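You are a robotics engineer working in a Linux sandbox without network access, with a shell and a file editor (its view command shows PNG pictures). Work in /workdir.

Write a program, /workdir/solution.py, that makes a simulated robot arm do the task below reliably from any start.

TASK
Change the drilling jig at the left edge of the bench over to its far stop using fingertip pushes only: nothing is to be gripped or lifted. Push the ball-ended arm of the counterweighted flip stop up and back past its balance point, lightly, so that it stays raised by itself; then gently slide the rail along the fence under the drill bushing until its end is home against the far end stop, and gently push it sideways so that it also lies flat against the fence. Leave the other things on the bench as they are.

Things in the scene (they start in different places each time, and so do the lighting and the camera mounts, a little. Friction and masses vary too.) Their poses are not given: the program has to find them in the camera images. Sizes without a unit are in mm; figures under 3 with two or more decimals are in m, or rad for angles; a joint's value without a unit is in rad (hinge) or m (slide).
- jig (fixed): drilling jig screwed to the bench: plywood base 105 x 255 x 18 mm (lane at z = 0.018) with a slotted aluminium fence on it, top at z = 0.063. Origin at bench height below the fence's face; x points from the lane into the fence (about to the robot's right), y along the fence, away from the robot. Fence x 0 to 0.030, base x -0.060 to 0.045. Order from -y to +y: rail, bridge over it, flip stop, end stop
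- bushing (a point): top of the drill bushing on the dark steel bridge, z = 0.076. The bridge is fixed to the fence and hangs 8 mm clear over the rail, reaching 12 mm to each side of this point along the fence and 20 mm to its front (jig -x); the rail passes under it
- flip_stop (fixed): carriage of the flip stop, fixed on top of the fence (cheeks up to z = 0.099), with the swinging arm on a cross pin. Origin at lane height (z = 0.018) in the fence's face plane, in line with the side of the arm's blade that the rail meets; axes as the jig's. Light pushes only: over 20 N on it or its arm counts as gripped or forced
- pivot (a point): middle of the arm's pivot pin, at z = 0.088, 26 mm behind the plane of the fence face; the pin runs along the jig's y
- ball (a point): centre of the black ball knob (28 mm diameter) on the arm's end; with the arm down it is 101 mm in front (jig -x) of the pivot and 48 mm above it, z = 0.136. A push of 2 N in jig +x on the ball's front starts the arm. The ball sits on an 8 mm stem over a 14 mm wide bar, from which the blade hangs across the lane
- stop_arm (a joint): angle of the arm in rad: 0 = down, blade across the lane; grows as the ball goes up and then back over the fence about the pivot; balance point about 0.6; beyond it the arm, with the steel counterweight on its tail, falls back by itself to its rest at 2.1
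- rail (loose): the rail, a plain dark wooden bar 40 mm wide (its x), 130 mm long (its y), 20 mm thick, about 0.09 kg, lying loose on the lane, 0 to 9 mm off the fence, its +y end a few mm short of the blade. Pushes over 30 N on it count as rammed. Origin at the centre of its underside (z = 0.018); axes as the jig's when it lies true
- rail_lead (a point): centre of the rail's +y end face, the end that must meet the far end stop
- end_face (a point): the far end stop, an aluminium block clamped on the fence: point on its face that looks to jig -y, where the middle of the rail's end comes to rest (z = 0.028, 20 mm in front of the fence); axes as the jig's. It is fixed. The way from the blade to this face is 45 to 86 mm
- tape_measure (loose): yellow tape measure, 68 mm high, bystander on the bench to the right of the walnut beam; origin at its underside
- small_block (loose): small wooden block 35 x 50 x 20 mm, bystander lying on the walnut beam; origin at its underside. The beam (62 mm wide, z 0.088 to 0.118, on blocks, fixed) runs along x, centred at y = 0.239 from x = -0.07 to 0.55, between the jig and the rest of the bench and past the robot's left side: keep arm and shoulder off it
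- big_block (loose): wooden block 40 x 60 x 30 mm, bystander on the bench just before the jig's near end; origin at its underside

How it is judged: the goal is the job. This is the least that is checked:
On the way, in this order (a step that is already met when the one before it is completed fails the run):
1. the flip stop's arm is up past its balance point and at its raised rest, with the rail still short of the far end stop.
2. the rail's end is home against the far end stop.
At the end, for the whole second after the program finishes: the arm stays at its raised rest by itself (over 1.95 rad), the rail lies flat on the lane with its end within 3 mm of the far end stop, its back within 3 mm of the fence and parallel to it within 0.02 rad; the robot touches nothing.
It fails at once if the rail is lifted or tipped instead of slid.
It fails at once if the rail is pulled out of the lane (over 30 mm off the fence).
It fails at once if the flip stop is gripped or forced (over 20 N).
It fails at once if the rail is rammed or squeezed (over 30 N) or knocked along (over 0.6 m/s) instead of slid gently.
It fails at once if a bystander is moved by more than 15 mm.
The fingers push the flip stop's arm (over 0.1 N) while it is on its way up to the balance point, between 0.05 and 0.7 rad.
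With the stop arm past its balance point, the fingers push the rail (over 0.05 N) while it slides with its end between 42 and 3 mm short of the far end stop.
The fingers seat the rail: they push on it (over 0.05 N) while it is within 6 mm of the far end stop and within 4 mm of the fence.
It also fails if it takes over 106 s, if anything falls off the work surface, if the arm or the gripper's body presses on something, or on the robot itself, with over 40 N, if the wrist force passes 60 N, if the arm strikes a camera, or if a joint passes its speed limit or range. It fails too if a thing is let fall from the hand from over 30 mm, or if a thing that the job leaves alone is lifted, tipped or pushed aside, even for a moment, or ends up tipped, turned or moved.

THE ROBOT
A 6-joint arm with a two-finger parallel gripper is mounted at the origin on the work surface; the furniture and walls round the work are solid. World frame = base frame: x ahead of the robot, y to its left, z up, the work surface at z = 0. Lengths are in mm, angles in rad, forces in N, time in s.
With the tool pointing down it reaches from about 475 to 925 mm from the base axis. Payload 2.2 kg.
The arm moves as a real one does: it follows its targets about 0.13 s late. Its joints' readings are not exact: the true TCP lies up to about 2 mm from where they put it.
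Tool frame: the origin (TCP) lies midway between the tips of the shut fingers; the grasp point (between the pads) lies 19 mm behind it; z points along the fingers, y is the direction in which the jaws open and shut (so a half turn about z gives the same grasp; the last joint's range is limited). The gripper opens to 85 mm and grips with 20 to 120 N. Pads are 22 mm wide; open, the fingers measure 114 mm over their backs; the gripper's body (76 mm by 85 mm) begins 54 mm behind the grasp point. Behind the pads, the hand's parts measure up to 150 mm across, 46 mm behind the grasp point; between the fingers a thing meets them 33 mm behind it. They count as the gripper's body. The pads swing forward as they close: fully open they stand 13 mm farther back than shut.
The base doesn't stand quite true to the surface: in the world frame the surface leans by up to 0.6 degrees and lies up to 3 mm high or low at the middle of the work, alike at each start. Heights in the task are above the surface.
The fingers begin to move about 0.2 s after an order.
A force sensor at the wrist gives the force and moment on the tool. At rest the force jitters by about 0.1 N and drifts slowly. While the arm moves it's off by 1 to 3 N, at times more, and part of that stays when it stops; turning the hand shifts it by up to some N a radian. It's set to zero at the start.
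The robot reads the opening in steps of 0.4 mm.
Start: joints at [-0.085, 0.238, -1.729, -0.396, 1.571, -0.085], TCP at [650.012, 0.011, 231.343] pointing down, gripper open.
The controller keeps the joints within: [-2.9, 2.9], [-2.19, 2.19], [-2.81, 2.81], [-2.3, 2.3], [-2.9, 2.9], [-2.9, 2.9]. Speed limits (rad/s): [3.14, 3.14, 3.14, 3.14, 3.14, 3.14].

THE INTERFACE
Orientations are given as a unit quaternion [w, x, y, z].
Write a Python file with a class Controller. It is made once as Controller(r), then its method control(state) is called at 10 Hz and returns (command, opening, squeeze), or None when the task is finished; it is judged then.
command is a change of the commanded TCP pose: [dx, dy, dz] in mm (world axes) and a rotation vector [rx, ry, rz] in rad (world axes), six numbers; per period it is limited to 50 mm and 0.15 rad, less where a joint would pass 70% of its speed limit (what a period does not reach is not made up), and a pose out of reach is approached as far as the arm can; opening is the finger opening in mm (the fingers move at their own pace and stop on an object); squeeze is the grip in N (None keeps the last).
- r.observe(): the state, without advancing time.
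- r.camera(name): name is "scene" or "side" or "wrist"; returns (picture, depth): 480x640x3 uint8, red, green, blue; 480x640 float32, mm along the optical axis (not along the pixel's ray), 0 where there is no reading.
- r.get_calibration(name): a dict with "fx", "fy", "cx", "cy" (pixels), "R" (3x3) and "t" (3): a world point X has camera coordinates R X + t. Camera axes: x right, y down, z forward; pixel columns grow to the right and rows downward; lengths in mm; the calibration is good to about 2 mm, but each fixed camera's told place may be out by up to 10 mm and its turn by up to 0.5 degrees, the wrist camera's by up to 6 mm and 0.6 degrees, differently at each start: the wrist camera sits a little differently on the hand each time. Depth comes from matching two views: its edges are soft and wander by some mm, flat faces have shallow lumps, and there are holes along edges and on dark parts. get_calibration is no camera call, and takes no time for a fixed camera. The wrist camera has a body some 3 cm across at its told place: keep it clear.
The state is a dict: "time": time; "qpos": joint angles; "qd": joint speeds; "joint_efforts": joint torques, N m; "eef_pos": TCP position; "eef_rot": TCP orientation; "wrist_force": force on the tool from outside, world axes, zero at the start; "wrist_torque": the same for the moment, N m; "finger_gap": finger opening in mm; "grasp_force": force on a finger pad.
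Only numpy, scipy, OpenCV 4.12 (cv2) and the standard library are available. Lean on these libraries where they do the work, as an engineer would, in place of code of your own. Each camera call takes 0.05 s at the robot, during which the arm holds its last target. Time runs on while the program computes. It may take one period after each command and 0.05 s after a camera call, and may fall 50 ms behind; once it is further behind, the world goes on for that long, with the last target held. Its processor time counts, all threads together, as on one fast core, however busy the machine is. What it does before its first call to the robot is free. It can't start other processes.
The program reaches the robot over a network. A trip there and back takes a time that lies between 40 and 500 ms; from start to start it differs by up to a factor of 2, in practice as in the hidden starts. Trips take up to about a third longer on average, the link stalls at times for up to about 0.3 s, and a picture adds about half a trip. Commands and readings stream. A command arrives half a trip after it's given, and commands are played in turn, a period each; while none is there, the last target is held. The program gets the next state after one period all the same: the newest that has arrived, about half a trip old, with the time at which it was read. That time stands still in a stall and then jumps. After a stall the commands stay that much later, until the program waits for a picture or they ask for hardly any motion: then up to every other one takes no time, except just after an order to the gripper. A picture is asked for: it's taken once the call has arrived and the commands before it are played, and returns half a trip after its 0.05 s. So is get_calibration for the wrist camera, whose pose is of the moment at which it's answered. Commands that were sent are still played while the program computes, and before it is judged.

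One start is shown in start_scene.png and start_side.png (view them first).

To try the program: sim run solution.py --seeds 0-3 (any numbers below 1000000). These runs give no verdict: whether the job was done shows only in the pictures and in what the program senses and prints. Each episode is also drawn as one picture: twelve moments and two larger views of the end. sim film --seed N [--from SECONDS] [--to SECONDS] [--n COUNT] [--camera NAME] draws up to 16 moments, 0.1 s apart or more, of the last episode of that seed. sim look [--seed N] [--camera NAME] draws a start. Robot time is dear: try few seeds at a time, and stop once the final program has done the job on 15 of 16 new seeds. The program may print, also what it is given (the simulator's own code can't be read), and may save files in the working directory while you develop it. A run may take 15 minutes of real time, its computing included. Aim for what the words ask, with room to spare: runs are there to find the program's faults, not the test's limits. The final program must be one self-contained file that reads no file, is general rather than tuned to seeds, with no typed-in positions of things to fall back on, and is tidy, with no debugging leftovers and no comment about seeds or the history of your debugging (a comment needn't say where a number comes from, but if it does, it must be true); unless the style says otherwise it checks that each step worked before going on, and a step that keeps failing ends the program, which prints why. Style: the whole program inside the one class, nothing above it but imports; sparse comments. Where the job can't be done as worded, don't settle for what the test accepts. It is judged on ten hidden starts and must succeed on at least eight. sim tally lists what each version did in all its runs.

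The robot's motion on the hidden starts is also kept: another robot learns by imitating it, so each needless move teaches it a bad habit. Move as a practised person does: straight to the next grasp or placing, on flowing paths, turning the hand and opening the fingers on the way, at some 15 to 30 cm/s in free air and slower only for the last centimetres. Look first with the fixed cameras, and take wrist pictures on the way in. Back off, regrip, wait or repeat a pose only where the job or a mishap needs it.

View /workdir/start_scene.png

View /workdir/start_side.png

```bash
cd /workdir; ls -la; sim --help; sim run --help; sim look --help; sim film --help; nproc; python3 -c "import matplotlib; print(matplotlib.__version__)"
```

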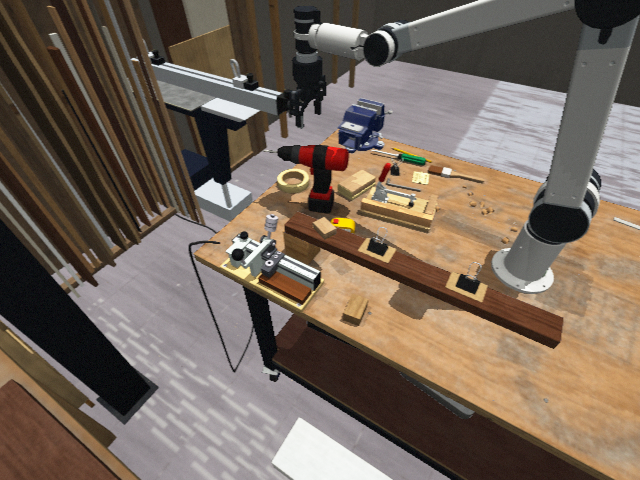

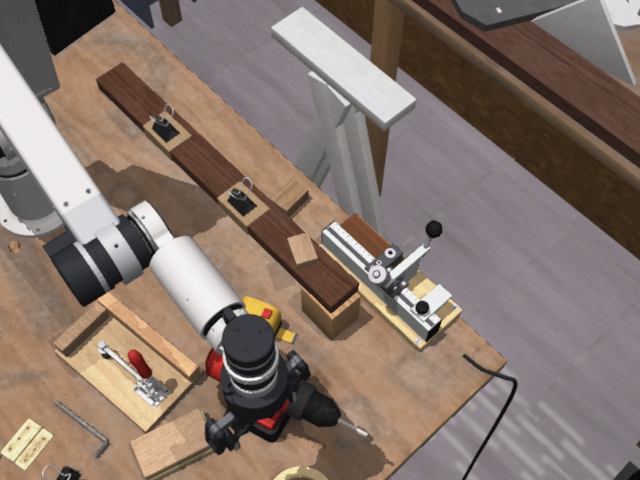

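```text
total 1004
drwxr-xr-x  3 agent agent   4096 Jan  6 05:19 .
drwxr-xr-x 23 root  root    4096 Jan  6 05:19 ..
drwxr-xr-x  2 agent agent   4096 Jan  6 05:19 pics
-rw-r--r--  1 agent agent 550582 Jan  1  1970 start_scene.png
-rw-r--r--  1 agent agent 462009 Jan  1  1970 start_side.png
usage: sim [-h] {run,look,film,tally} ...

positional arguments:
  {run,look,film,tally}

options:
  -h, --help            show this help message and exit
usage: sim run [-h] [--seeds SEEDS] [--film] program

positional arguments:
  program

options:
  -h, --help     show this help message and exit
  --seeds SEEDS
  --film
usage: sim look [-h] [--seed SEED] [--camera CAMERA]

options:
  -h, --help       show this help message and exit
  --seed SEED
  --camera CAMERA
usage: sim film [-h] [--seed SEED] [--from START] [--to STOP] [--n N]
                [--camera CAMERA]

options:
  -h, --help       show this help message and exit
  --seed SEED
  --from START
  --to STOP
  --n N
  --camera CAMERA
4
Traceback (most recent call last):
  File "<string>", line 1, in <module>
    import matplotlib; print(matplotlib.__version__)
    ^^^^^^^^^^^^^^^^^
ModuleNotFoundError: No module named 'matplotlib'
```

```bash
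cd /workdir; mkdir -p d; cat > cap.py <<'E'
import numpy as np, pickle, time, os
class Controller:
    def __init__(s,r):
        s.r=r
    def control(s,st):
        d={'st':st}
        for n in ['scene','side','wrist']:
            d[n]=s.r.camera(n)+(s.r.get_calibration(n),)
            print(n,s.r.observe()['time'],d[n][2])
        print(st)
        k=len([f for f in os.listdir('d') if f.startswith('cap')])
        pickle.dump(d,open(f'd/cap{k}.pkl','wb'))
        return None
E
sim run cap.py --seeds 0-3; ls d pics
```

```text
seed 0: ran (4.33 s)
  peaks (forces smoothed over 0.04 s; joint_speed as a share of its limit): {'wrist_N': 0.04, 'joint_speed': 0.0}
  printed:
    scene 0.55 {'fx': 348.9709714091796, 'fy': 348.9709714091796, 'cx': 317.9567837689871, 'cy': 240.4690889267973, 'R': array([[-0.8419834 , -0.5391098 , -0.02060547],
           [-0.37597999,  0.61374126, -0.69423391],
           [ 0.38691472, -0.57678618, -0.71945445]]), 't': array([519.14166404,  77.11362633, 884.65543064])}
    side 1.35 {'fx': 821.909729784782, 'fy': 821.909729784782, 'cx': 324.9232600376768, 'cy': 239.88648624034946, 'R': array([[ 0.70480623,  0.70933164, -0.00983914],
           [ 0.61588663, -0.61872249, -0.48771522],
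           [-0.35203954,  0.33768493, -0.87294734]]), 't': array([-509.43616859,  -64.81995861, 1467.46875641])}
    wrist 2.7333 {'fx': 348.359561692263, 'fy': 348.359561692263, 'cx': 320.197179215798, 'cy': 234.54683860758215, 'R': array([[-3.06534933e-03, -9.99994344e-01,  1.38404504e-03],
           [-9.56862553e-01,  3.33523214e-03,  2.90521826e-01],
           [-2.90524799e-01, -4.33789980e-04, -9.56867364e-01]]), 't': array([ -9.30080866, 583.69930419, 565.80048229])}
    {'time': 0.0, 'qpos': array([-0.08834086,  0.2377479 , -1.72889419, -0.39062397,  1.56940824,
           -0.08490322]), 'qd': array([ 0.00123141, -0.00163453, -0.00320219, -0.00187151, -0.00324481,
           -0.00037701]), 'joint_efforts': array([ 1.52588338e-01, -2.98261133e+01,  2.06544508e+01, -3.81759457e+00,
           -1.11879073e-02,  1.19903944e-02]), 'eef_pos': array([648.75880588,  -2.43550237, 230.2671488 ]), 'eef_rot': array([ 4.65562434e-04,  9.99994877e-01, -1.71700049e-03, -2.66115053e-03]), 'wrist_force': array([0., 0., 0.]), 'wrist_torque': array([-6.47303613e-05, -9.10776864e-04,  5.50938397e-04]), 'grasp_force': 0.0, 'finger_gap': 85.30600000000001}
seed 1: ran (3.06 s)
  peaks (forces smoothed over 0.04 s; joint_speed as a share of its limit): {'wrist_N': 0.04, 'joint_speed': 0.0}
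  printed:
    scene 0.3417 {'fx': 348.9709714091796, 'fy': 348.9709714091796, 'cx': 317.9567837689871, 'cy': 240.4690889267973, 'R': array([[-0.8041367 , -0.59438999, -0.00804436],
           [-0.42300561,  0.58167767, -0.69477863],
           [ 0.41764869, -0.55529418, -0.71917866]]), 't': array([572.7273337 , 102.54622748, 867.2460544 ])}
    side 0.8 {'fx': 821.909729784782, 'fy': 821.909729784782, 'cx': 324.9232600376768, 'cy': 239.88648624034946, 'R': array([[ 0.67903588,  0.73406921, -0.00725659],
           [ 0.64400918, -0.60041419, -0.4740833 ],
           [-0.35236691,  0.31724626, -0.8804501 ]]), 't': array([-499.9264973 , -101.55253219, 1499.16709822])}
    wrist 1.6083 {'fx': 348.359561692263, 'fy': 348.359561692263, 'cx': 320.197179215798, 'cy': 234.54683860758215, 'R': array([[-3.06607479e-03, -9.99994343e-01,  1.38351612e-03],
           [-9.56862195e-01,  3.33577317e-03,  2.90522997e-01],
           [-2.90525968e-01, -4.33069033e-04, -9.56867010e-01]]), 't': array([ -9.29630909, 583.69944407, 565.79975606])}
    {'time': 0.0, 'qpos': array([-0.08833925,  0.23774937, -1.72889643, -0.39062557,  1.56940869,
           -0.08489897]), 'qd': array([-0.00128108,  0.00013659, -0.00266632, -0.0005106 ,  0.00374665,
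            0.00279317]), 'joint_efforts': array([ 1.59092555e-01, -2.98654442e+01,  2.06692956e+01, -3.81314029e+00,
            2.19561327e-02,  2.79239461e-02]), 'eef_pos': array([648.75833503,  -2.43431242, 230.26526063]), 'eef_rot': array([ 4.65252447e-04,  9.99994872e-01, -1.71832299e-03, -2.66218335e-03]), 'wrist_force': array([0., 0., 0.]), 'wrist_torque': array([0.01055642, 0.00703721, 0.00397778]), 'grasp_force': 0.0, 'finger_gap': 85.30600000000001}
seed 2: ran (4.39 s)
  peaks (forces smoothed over 0.04 s; joint_speed as a share of its limit): {'wrist_N': 0.04, 'joint_speed': 0.0}
  printed:
    scene 0.5667 {'fx': 348.9709714091796, 'fy': 348.9709714091796, 'cx': 317.9567837689871, 'cy': 240.4690889267973, 'R': array([[-0.81522436, -0.57913471, -0.00349745],
           [-0.41654574,  0.59052874, -0.6912058 ],
           [ 0.40236662, -0.56203095, -0.72264951]]), 't': array([530.42140078,  96.19011779, 881.38617694])}
    side 1.3917 {'fx': 821.909729784782, 'fy': 821.909729784782, 'cx': 324.9232600376768, 'cy': 239.88648624034946, 'R': array([[ 7.19570894e-01,  6.94418739e-01, -5.86401287e-04],
           [ 6.04823482e-01, -6.27144907e-01, -4.90793053e-01],
           [-3.41183651e-01,  3.52805727e-01, -8.71275981e-01]]), 't': array([-555.59541841,  -55.76183472, 1482.54919371])}
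    wrist 2.7833 {'fx': 348.359561692263, 'fy': 348.359561692263, 'cx': 320.197179215798, 'cy': 234.54683860758215, 'R': array([[-3.06518677e-03, -9.99994345e-01,  1.38338995e-03],
           [-9.56861826e-01,  3.33488735e-03,  2.90524223e-01],
           [-2.90527193e-01, -4.33202030e-04, -9.56866638e-01]]), 't': array([ -9.285178  , 583.69936196, 565.79587109])}
    {'time': 0.0, 'qpos': array([-0.08833709,  0.23774943, -1.7288954 , -0.39062412,  1.56940694,
           -0.08489768]), 'qd': array([-0.00173416, -0.00213183,  0.0027467 ,  0.0009515 ,  0.00198617,
           -0.00304856]), 'joint_efforts': array([ 1.52696088e-01, -2.98918829e+01,  2.06532786e+01, -3.81819250e+00,
           -8.46633698e-03, -2.16124528e-02]), 'eef_pos': array([648.75836531,  -2.4333136 , 230.26552073]), 'eef_rot': array([ 4.66108119e-04,  9.99994871e-01, -1.71788337e-03, -2.66249307e-03]), 'wrist_force': array([0., 0., 0.]), 'wrist_torque': array([-0.00016205,  0.00153362,  0.00115649]), 'grasp_force': 0.0, 'finger_gap': 85.30600000000001}
seed 3: ran (4.02 s)
  peaks (forces smoothed over 0.04 s; joint_speed as a share of its limit): {'wrist_N': 0.04, 'joint_speed': 0.0}
  printed:
    scene 0.5167 {'fx': 348.9709714091796, 'fy': 348.9709714091796, 'cx': 317.9567837689871, 'cy': 240.4690889267973, 'R': array([[-0.8015564 , -0.59776384,  0.01362825],
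           [-0.43872852,  0.57251071, -0.69263899],
           [ 0.40623222, -0.56116832, -0.72115567]]), 't': array([546.77293128, 113.94641164, 885.19732165])}
    side 1.2167 {'fx': 821.909729784782, 'fy': 821.909729784782, 'cx': 324.9232600376768, 'cy': 239.88648624034946, 'R': array([[ 0.71250603,  0.70159146,  0.01022637],
           [ 0.62103846, -0.62378272, -0.47455911],
           [-0.32656758,  0.3444772 , -0.88016423]]), 't': array([-543.54279714,  -77.55387494, 1468.48190622])}
    wrist 2.4583 {'fx': 348.359561692263, 'fy': 348.359561692263, 'cx': 320.197179215798, 'cy': 234.54683860758215, 'R': array([[-3.06547307e-03, -9.99994344e-01,  1.38356957e-03],
           [-9.56862295e-01,  3.33521280e-03,  2.90522676e-01],
           [-2.90525647e-01, -4.33296116e-04, -9.56867107e-01]]), 't': array([ -9.29577922, 583.70013154, 565.80059004])}
    {'time': 0.0, 'qpos': array([-0.08833865,  0.23774914, -1.72889701, -0.3906243 ,  1.56941085,
           -0.08489982]), 'qd': array([-0.0023325 ,  0.00131145,  0.00083387,  0.00167474, -0.00093309,
           -0.00219534]), 'joint_efforts': array([ 1.27592458e-01, -2.99363026e+01,  2.06465215e+01, -3.78454265e+00,
            5.68731253e-03, -4.30831110e-03]), 'eef_pos': array([648.75787131,  -2.43338015, 230.26485234]), 'eef_rot': array([ 4.64104617e-04,  9.99994872e-01, -1.71759921e-03, -2.66288953e-03]), 'wrist_force': array([0., 0., 0.]), 'wrist_torque': array([-0.00831048,  0.00130165,  0.00633529]), 'grasp_force': 0.0, 'finger_gap': 85.30600000000001}
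4 run
d:
cap0.pkl
cap1.pkl
cap2.pkl
cap3.pkl

pics:
```

```bash
cd /workdir; cat > u.py <<'E'
import numpy as np, pickle, cv2
def cloud(dep,c):
    v,u=np.mgrid[:480,:640]
    P=np.stack([(u-c['cx'])/c['fx']*dep,(v-c['cy'])/c['fy']*dep,dep],-1)
    return (P-c['t'])@c['R']
def proj(X,c):
    p=np.asarray(X)@c['R'].T+c['t']
    return np.stack([p[...,0]/p[...,2]*c['fx']+c['cx'],p[...,1]/p[...,2]*c['fy']+c['cy']],-1)
E
cat > v1.py <<'E'
from u import *
rows=[]
for k in range(4):
    d=pickle.load(open(f'd/cap{k}.pkl','rb'))
    row=[]
    for n,h in [('side',110),('scene',73)]:
        im,dep,c=d[n]
        u,v=proj([530,390,50],c).astype(int)
        print(n,-c['R'].T@c['t'])
        a=cv2.resize(im[v-h:v+h,u-h:u+h,::-1],(440,440),interpolation=cv2.INTER_CUBIC)
        z=cloud(dep,c)[...,2]
        zz=cv2.applyColorMap(np.clip((z+10)*1.5,0,255).astype(np.uint8),cv2.COLORMAP_TURBO);zz[dep==0]=0
        row+=[a,cv2.resize(zz[v-h:v+h,u-h:u+h],(440,440),interpolation=cv2.INTER_NEAREST)]
    rows.append(np.hstack(row))
cv2.imwrite('a.png',np.vstack(rows))
cv2.imwrite('b.png',d['wrist'][0][...,::-1])
E
python3 v1.py
```

View /workdir/a.png

View /workdir/b.png

```text
side [ 933.12567311 -169.59808625 1268.16969496]
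scene [141.72451426 762.3512324  699.55900889]
side [ 915.00004396 -172.89031335 1261.25982408]
scene [128.66521127 758.35023822 709.83723554]
side [ 939.33790623 -172.20672643 1264.01618037]
scene [117.83965472 745.74872786 705.27558071]
side [ 915.58255073 -174.28845867 1244.39684744]
scene [123.81563029 742.80356822 700.70133323]
```

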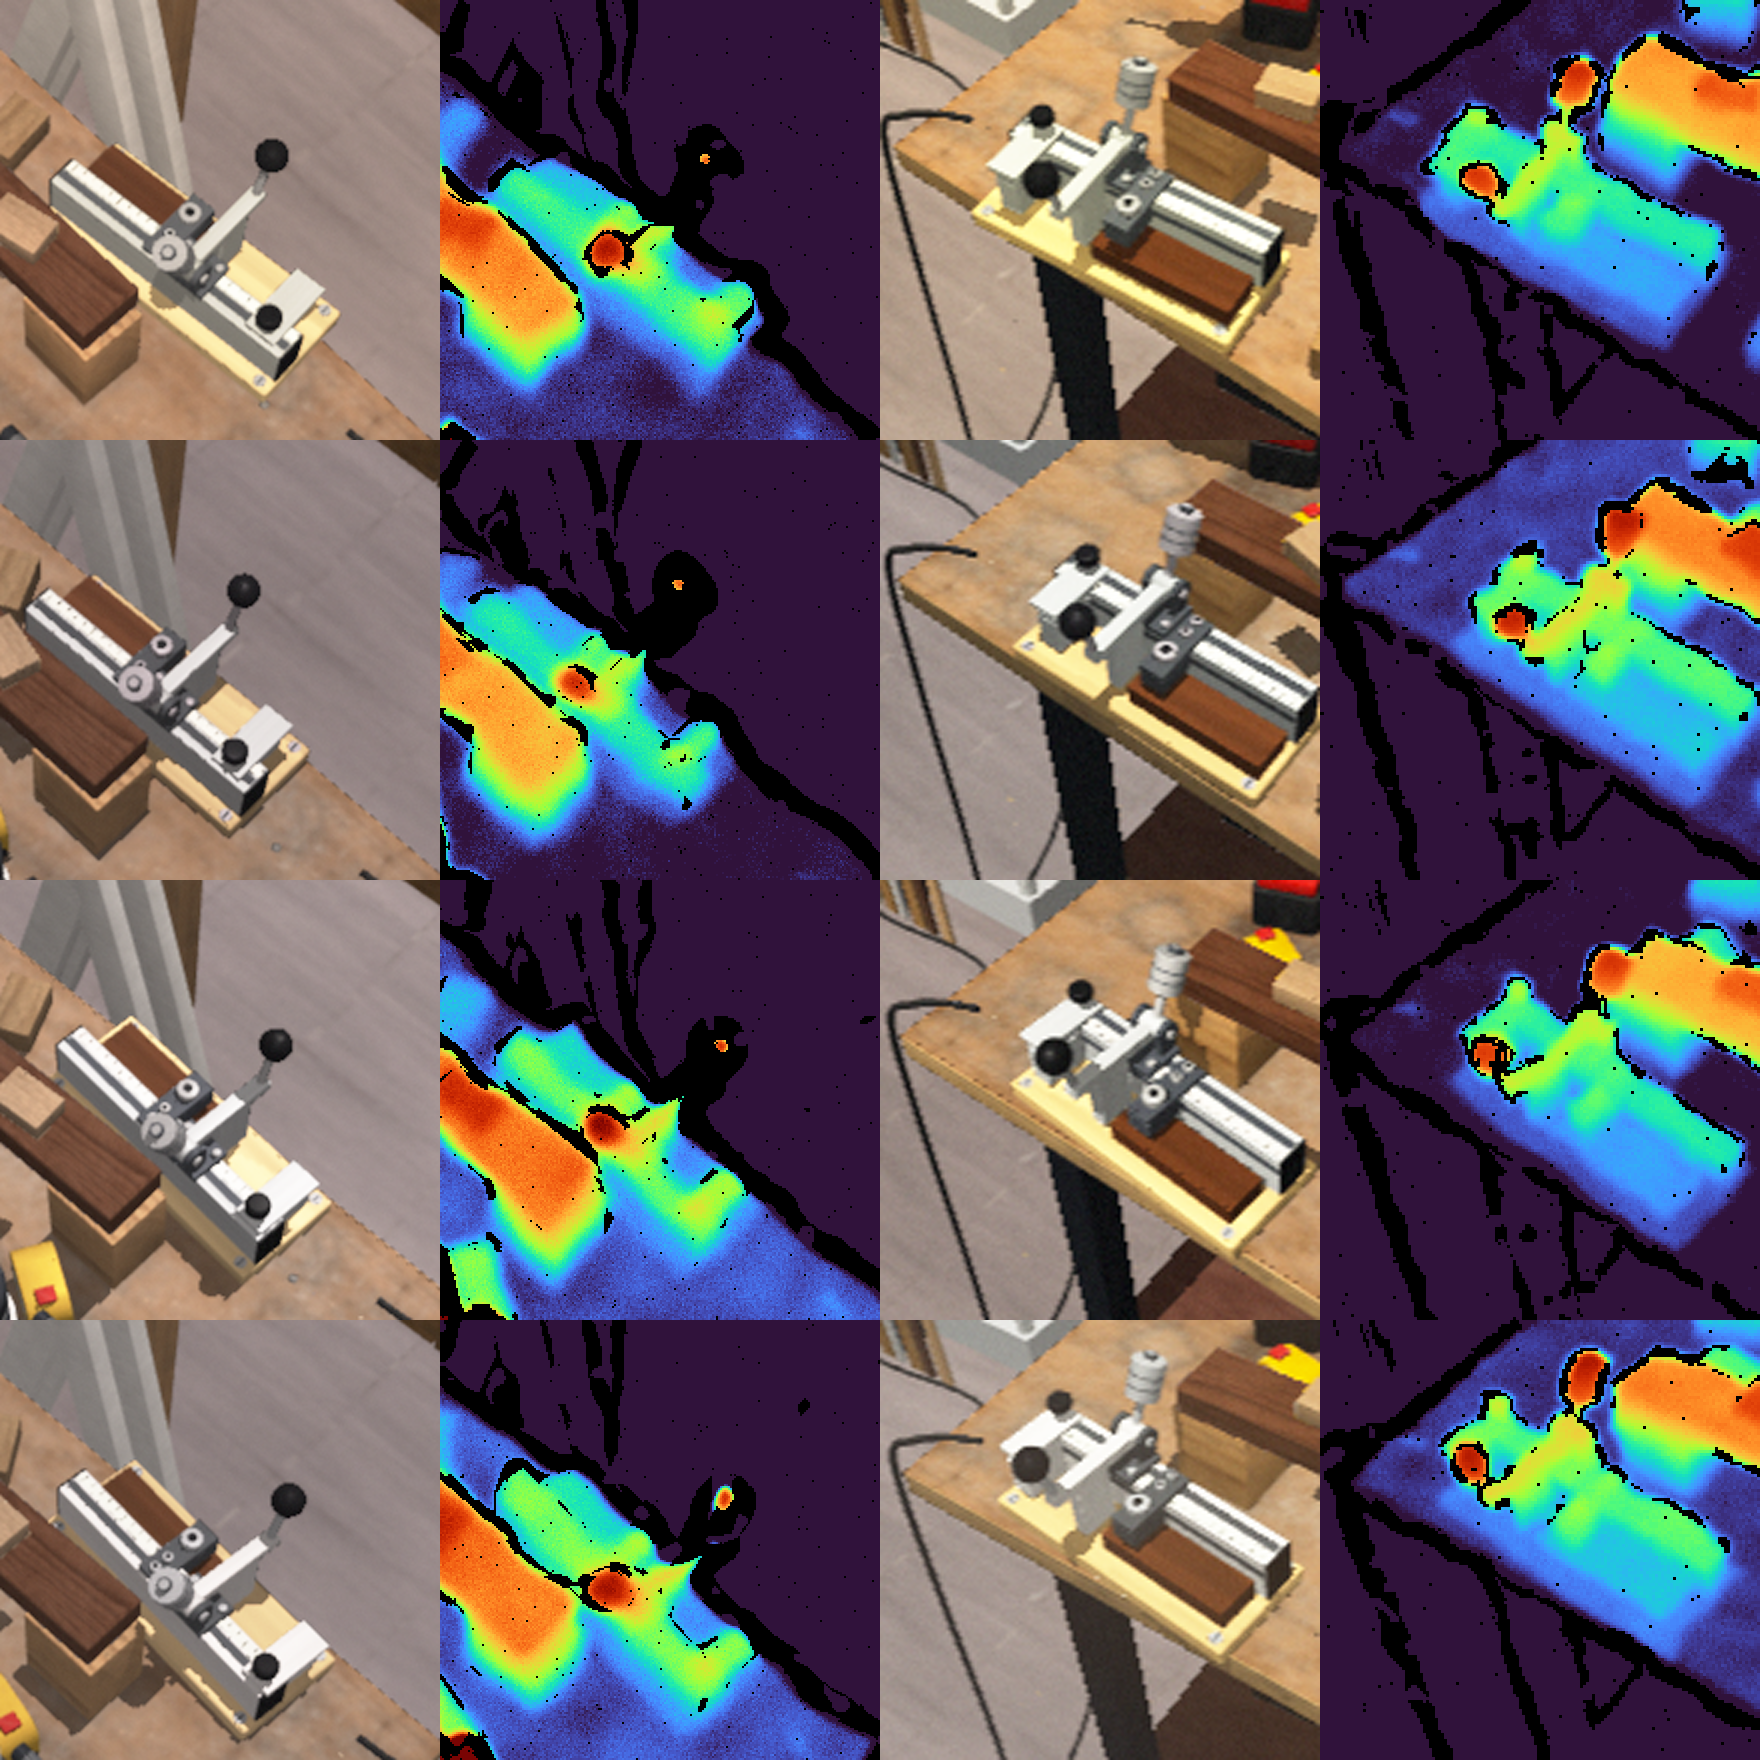

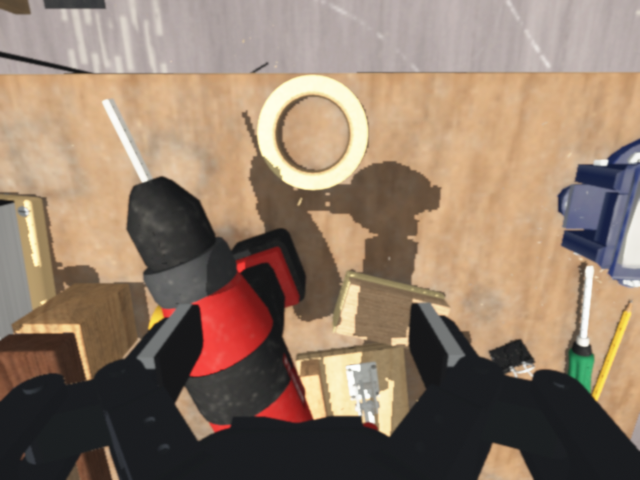

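```bash
cd /workdir; cat > v2.py <<'E'
from u import *
rows=[]
for k in range(4):
    d=pickle.load(open(f'd/cap{k}.pkl','rb'))
    row=[]
    for n in ['scene','side']:
        im,dep,c=d[n]
        P=cloud(dep,c)[dep>0];col=im[dep>0]
        m=(P[:,0]>250)&(P[:,0]<800)&(P[:,1]>-50)&(P[:,1]<500)&(P[:,2]>-20)&(P[:,2]<225)
        P=P[m];col=col[m];o=np.argsort(P[:,2]);P=P[o];col=col[o]
        a=np.zeros((440,440,3),np.uint8);b=a.copy()
        cm=cv2.applyColorMap(np.clip(P[:,2]*1.1+10,0,255).astype(np.uint8)[:,None],cv2.COLORMAP_TURBO)[:,0]
        for p,cc,zz in zip(P,col,cm):
            q=(int((p[0]-250)*.8),int((500-p[1])*.8))
            cv2.circle(a,q,2 if n=='scene' else 1,tuple(map(int,cc[::-1])),-1);cv2.circle(b,q,2 if n=='scene' else 1,tuple(map(int,zz)),-1)
        for g in range(0,440,80): 
            b[g,:]=255;b[:,min(g+40,439)]=255
        row+=[a,b]
    im,dep,c=d['wrist'];P=cloud(dep,c)[dep>0]
    m=(P[:,1]>65)&(P[:,1]<200);print(P[m][np.argsort(P[m][:,2])[-50]])
    im,dep,c=d['scene'];P=cloud(dep,c)[dep>0]
    m=(P[:,1]>65)&(P[:,1]<200)&(P[:,2]<260)&(P[:,0]>400)&(P[:,0]<800);print(P[m][np.argsort(P[m][:,2])[-10]])
    rows.append(np.hstack(row))
cv2.imwrite('a.png',np.vstack(rows))
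E
python3 v2.py
```

View /workdir/a.png

```text
[639.57849058  66.87405466 305.28956551]
[597.00277769  66.83032899 191.47577469]
[642.27007085  66.3467433  304.79023332]
[585.65812986  66.30141495 203.69159057]
[637.85904573  65.24350312 302.82958247]
[594.64992507  72.80475575 192.02603792]
[658.89626634  66.64606717 302.77324008]
[575.84791413  65.75120486 196.3242083 ]
```

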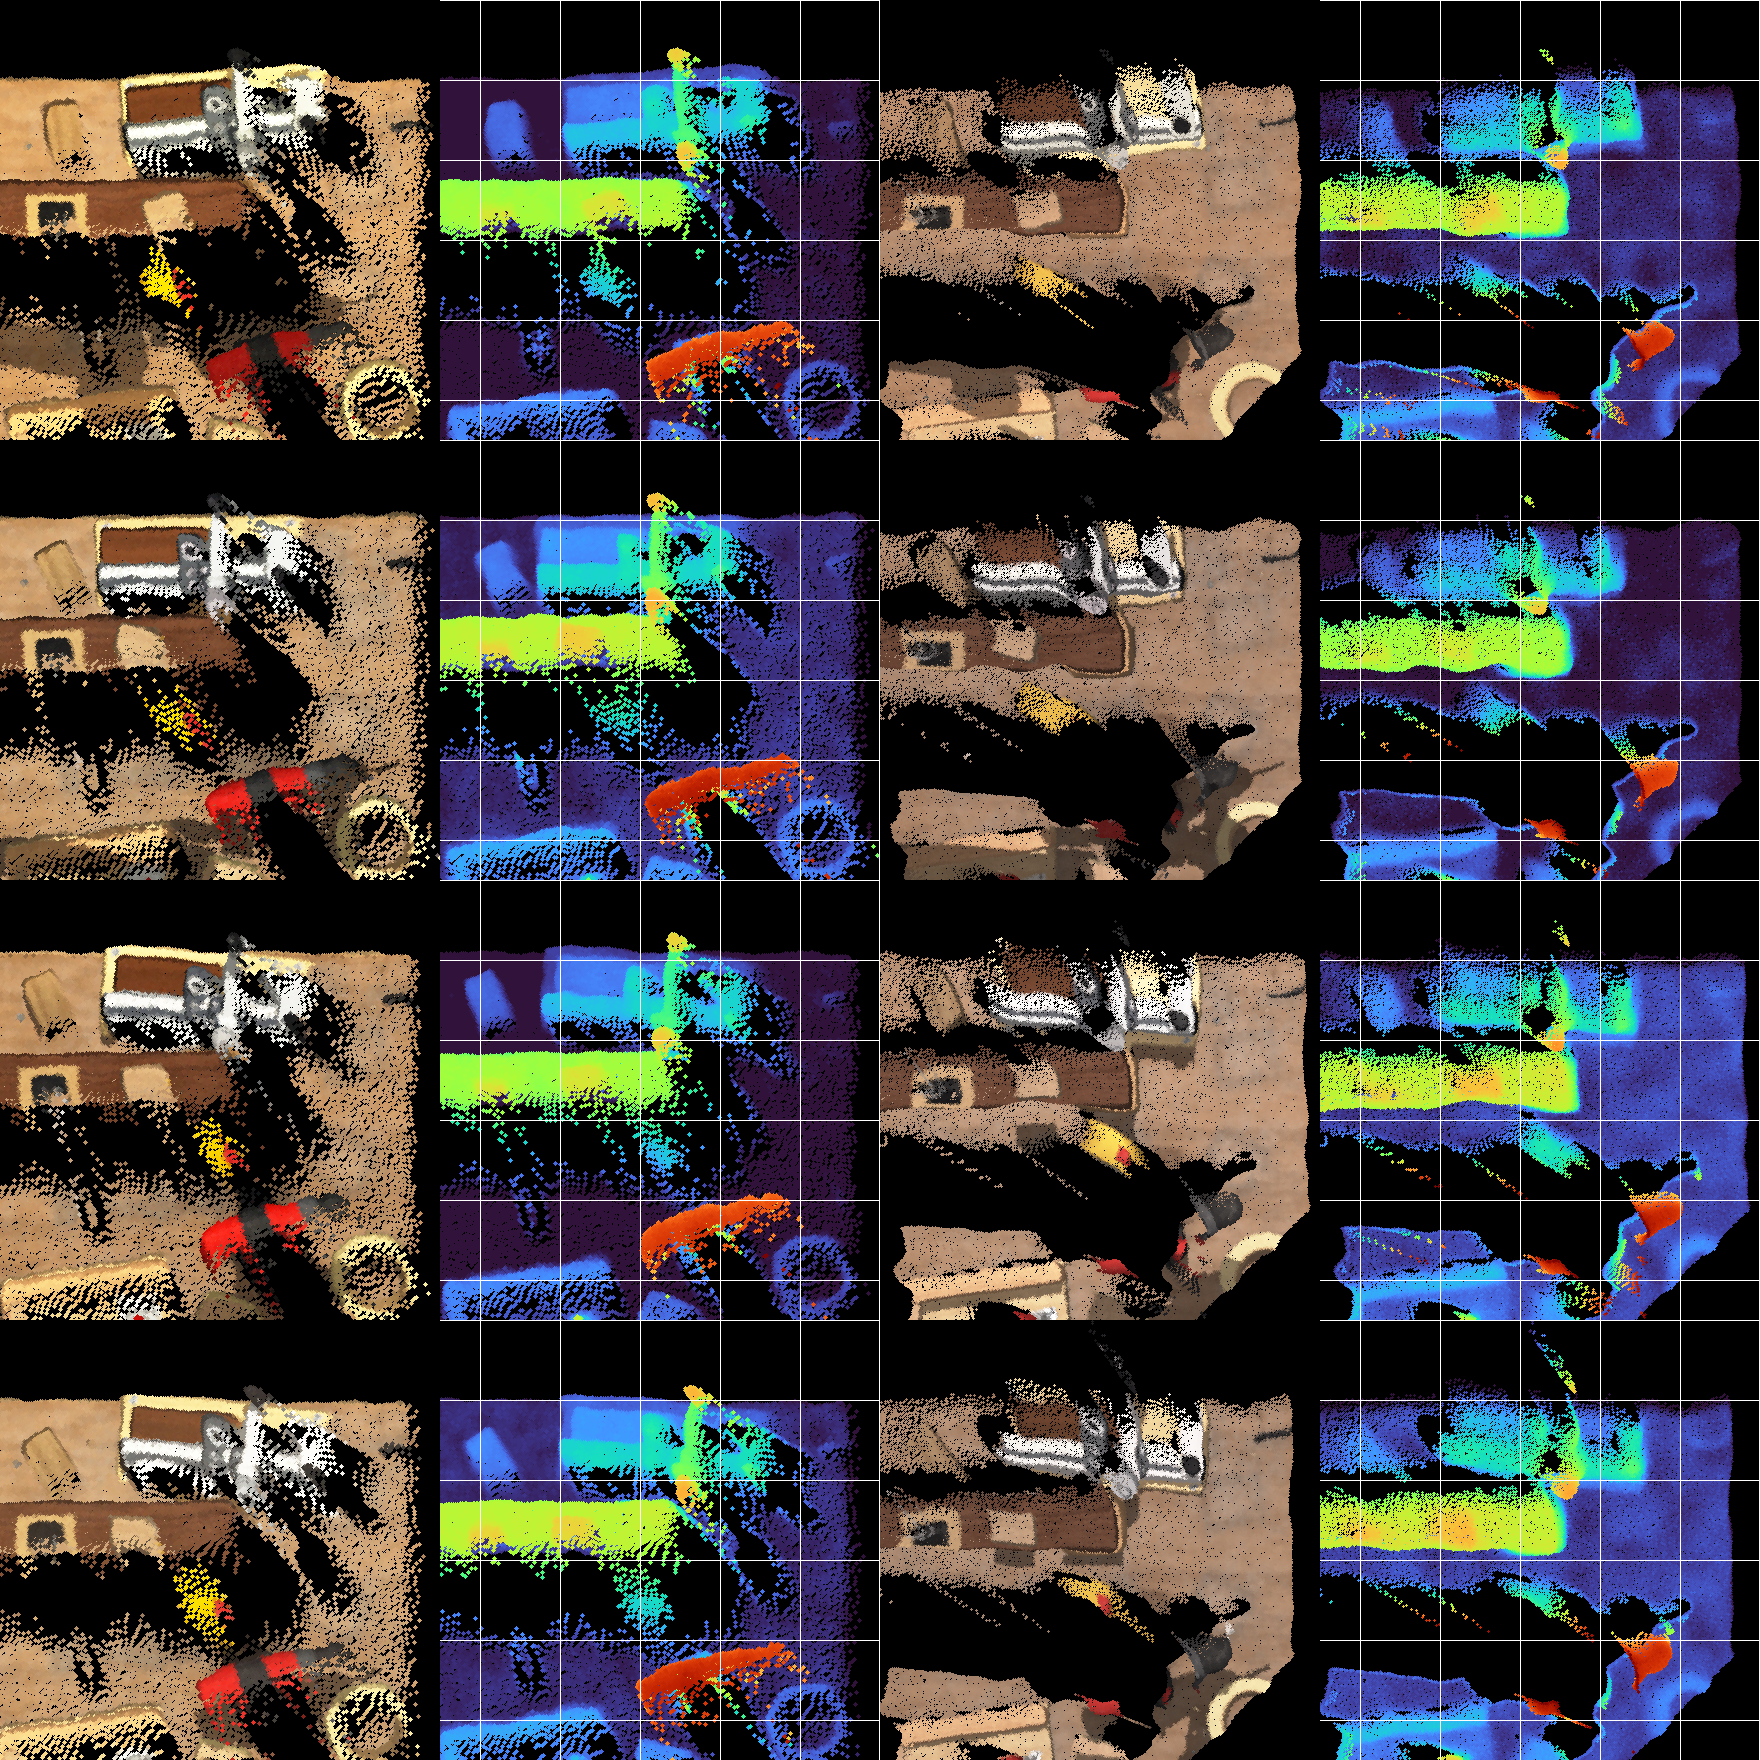

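```bash
cd /workdir; cat > ex1.py <<'E'
import numpy as np, pickle
from scipy.spatial.transform import Rotation as Ro
class Controller:
    def __init__(s,r):
        s.r=r; s.g=None; s.log=[]; s.pics=[]
    def control(s,st):
        s.st=st
        if s.g is None:
            s.p=st['eef_pos'].copy(); s.R=Ro.from_quat(np.roll(st['eef_rot'],-1)); s.g=s.run()
        c=next(s.g,None)
        s.log.append((st,s.p.copy(),s.R.as_matrix()))
        if c is None:
            pickle.dump((s.log,s.pics),open('d/ex1.pkl','wb')); return None
        return c,0,20
    def go(s,p,R,T):
        p0,R0=s.p.copy(),s.R; rv=(R*R0.inv()).as_rotvec(); n=int(T*10)
        for i in range(1,n+1):
            t=i/n; a=t**3*(10-15*t+6*t*t)
            q=p0+a*(np.array(p)-p0); Q=Ro.from_rotvec(a*rv)*R0
            c=np.r_[q-s.p,(Q*s.R.inv()).as_rotvec()]; s.p,s.R=q,Q
            yield c
    def pic(s):
        for i in range(4): yield np.zeros(6)
        im,d=s.r.camera('wrist'); c=s.r.get_calibration('wrist'); st=s.r.observe()
        s.pics.append((im,d,c,st)); print(st['time'],s.p.round(1),(st['eef_pos']-s.p).round(2),st['qpos'].round(2),st['wrist_force'].round(1))
    def run(s):
        D=Ro.from_euler('x',np.pi)
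        def O(roll,pitch,yaw=5): return Ro.from_euler('z',yaw,degrees=True)*Ro.from_euler('y',-pitch,degrees=True)*Ro.from_euler('x',-roll,degrees=True)*D
        yield from s.go([640,30,270],D,1)
        yield from s.go([500,420,230],O(20,0),2.5); yield from s.pic()
        yield from s.go([500,450,170],O(25,0),1.2); yield from s.pic()
        yield from s.go([510,470,130],O(50,0),1.5); yield from s.pic()
        yield from s.go([440,420,170],O(10,15),1.5); yield from s.pic()
        yield from s.go([400,365,120],O(0,25),1.5); yield from s.pic()
        yield from s.go([380,365,90],O(0,25),1.0); yield from s.pic()
        s.pics.append(s.r.camera('scene')+(s.r.get_calibration('scene'),s.st))
        s.pics.append(s.r.camera('side')+(s.r.get_calibration('side'),s.st))
E
sim run ex1.py --seeds 0; ls pics; cat > v3.py <<'E'
from u import *
log,pics=pickle.load(open('d/ex1.pkl','rb'))
ims=[p[0][...,::-1] for p in pics]
cv2.imwrite('a.png',np.vstack([np.hstack(ims[i:i+2]) for i in range(0,8,2)]))
E
python3 v3.py
```

View /workdir/a.png

```text
seed 0: ran (24.21 s)
  peaks (forces smoothed over 0.04 s; joint_speed as a share of its limit): {'wrist_N': 2.82, 'joint_speed': 0.45}
  printed:
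    5.1167 [500. 420. 230.] [1.2  2.51 1.1 ] [ 0.71  0.35 -1.51 -0.09  1.29  0.65] [-0.4 -0.2 -0.9]
    8.225 [500. 450. 170.] [1.25 2.58 1.17] [ 0.77  0.49 -1.46 -0.1   1.23  0.72] [-0.1 -0.4 -1. ]
    11.55 [510. 470. 130.] [1.28 2.44 1.09] [ 0.85  0.81 -1.03  0.42  0.98  0.97] [-0.  -0.9 -1.9]
    14.8583 [440. 420. 170.] [1.29 2.41 1.08] [ 0.79  0.23 -2.01 -0.76  1.27  0.7 ] [-0.2  0.1 -0.3]
    18.175 [400. 365. 120.] [1.25 2.46 1.09] [ 0.75  0.27 -2.39 -1.45  1.31  0.61] [-0.1  0.   0.1]
    21.0167 [380. 365.  90.] [1.26 2.46 1.1 ] [ 0.78  0.35 -2.43 -1.56  1.29  0.64] [-0.3  0.2  0.5]
seed 0 drawn, picture: /workdir/pics/film_5_0.png
1 run
film_5_0.png
```

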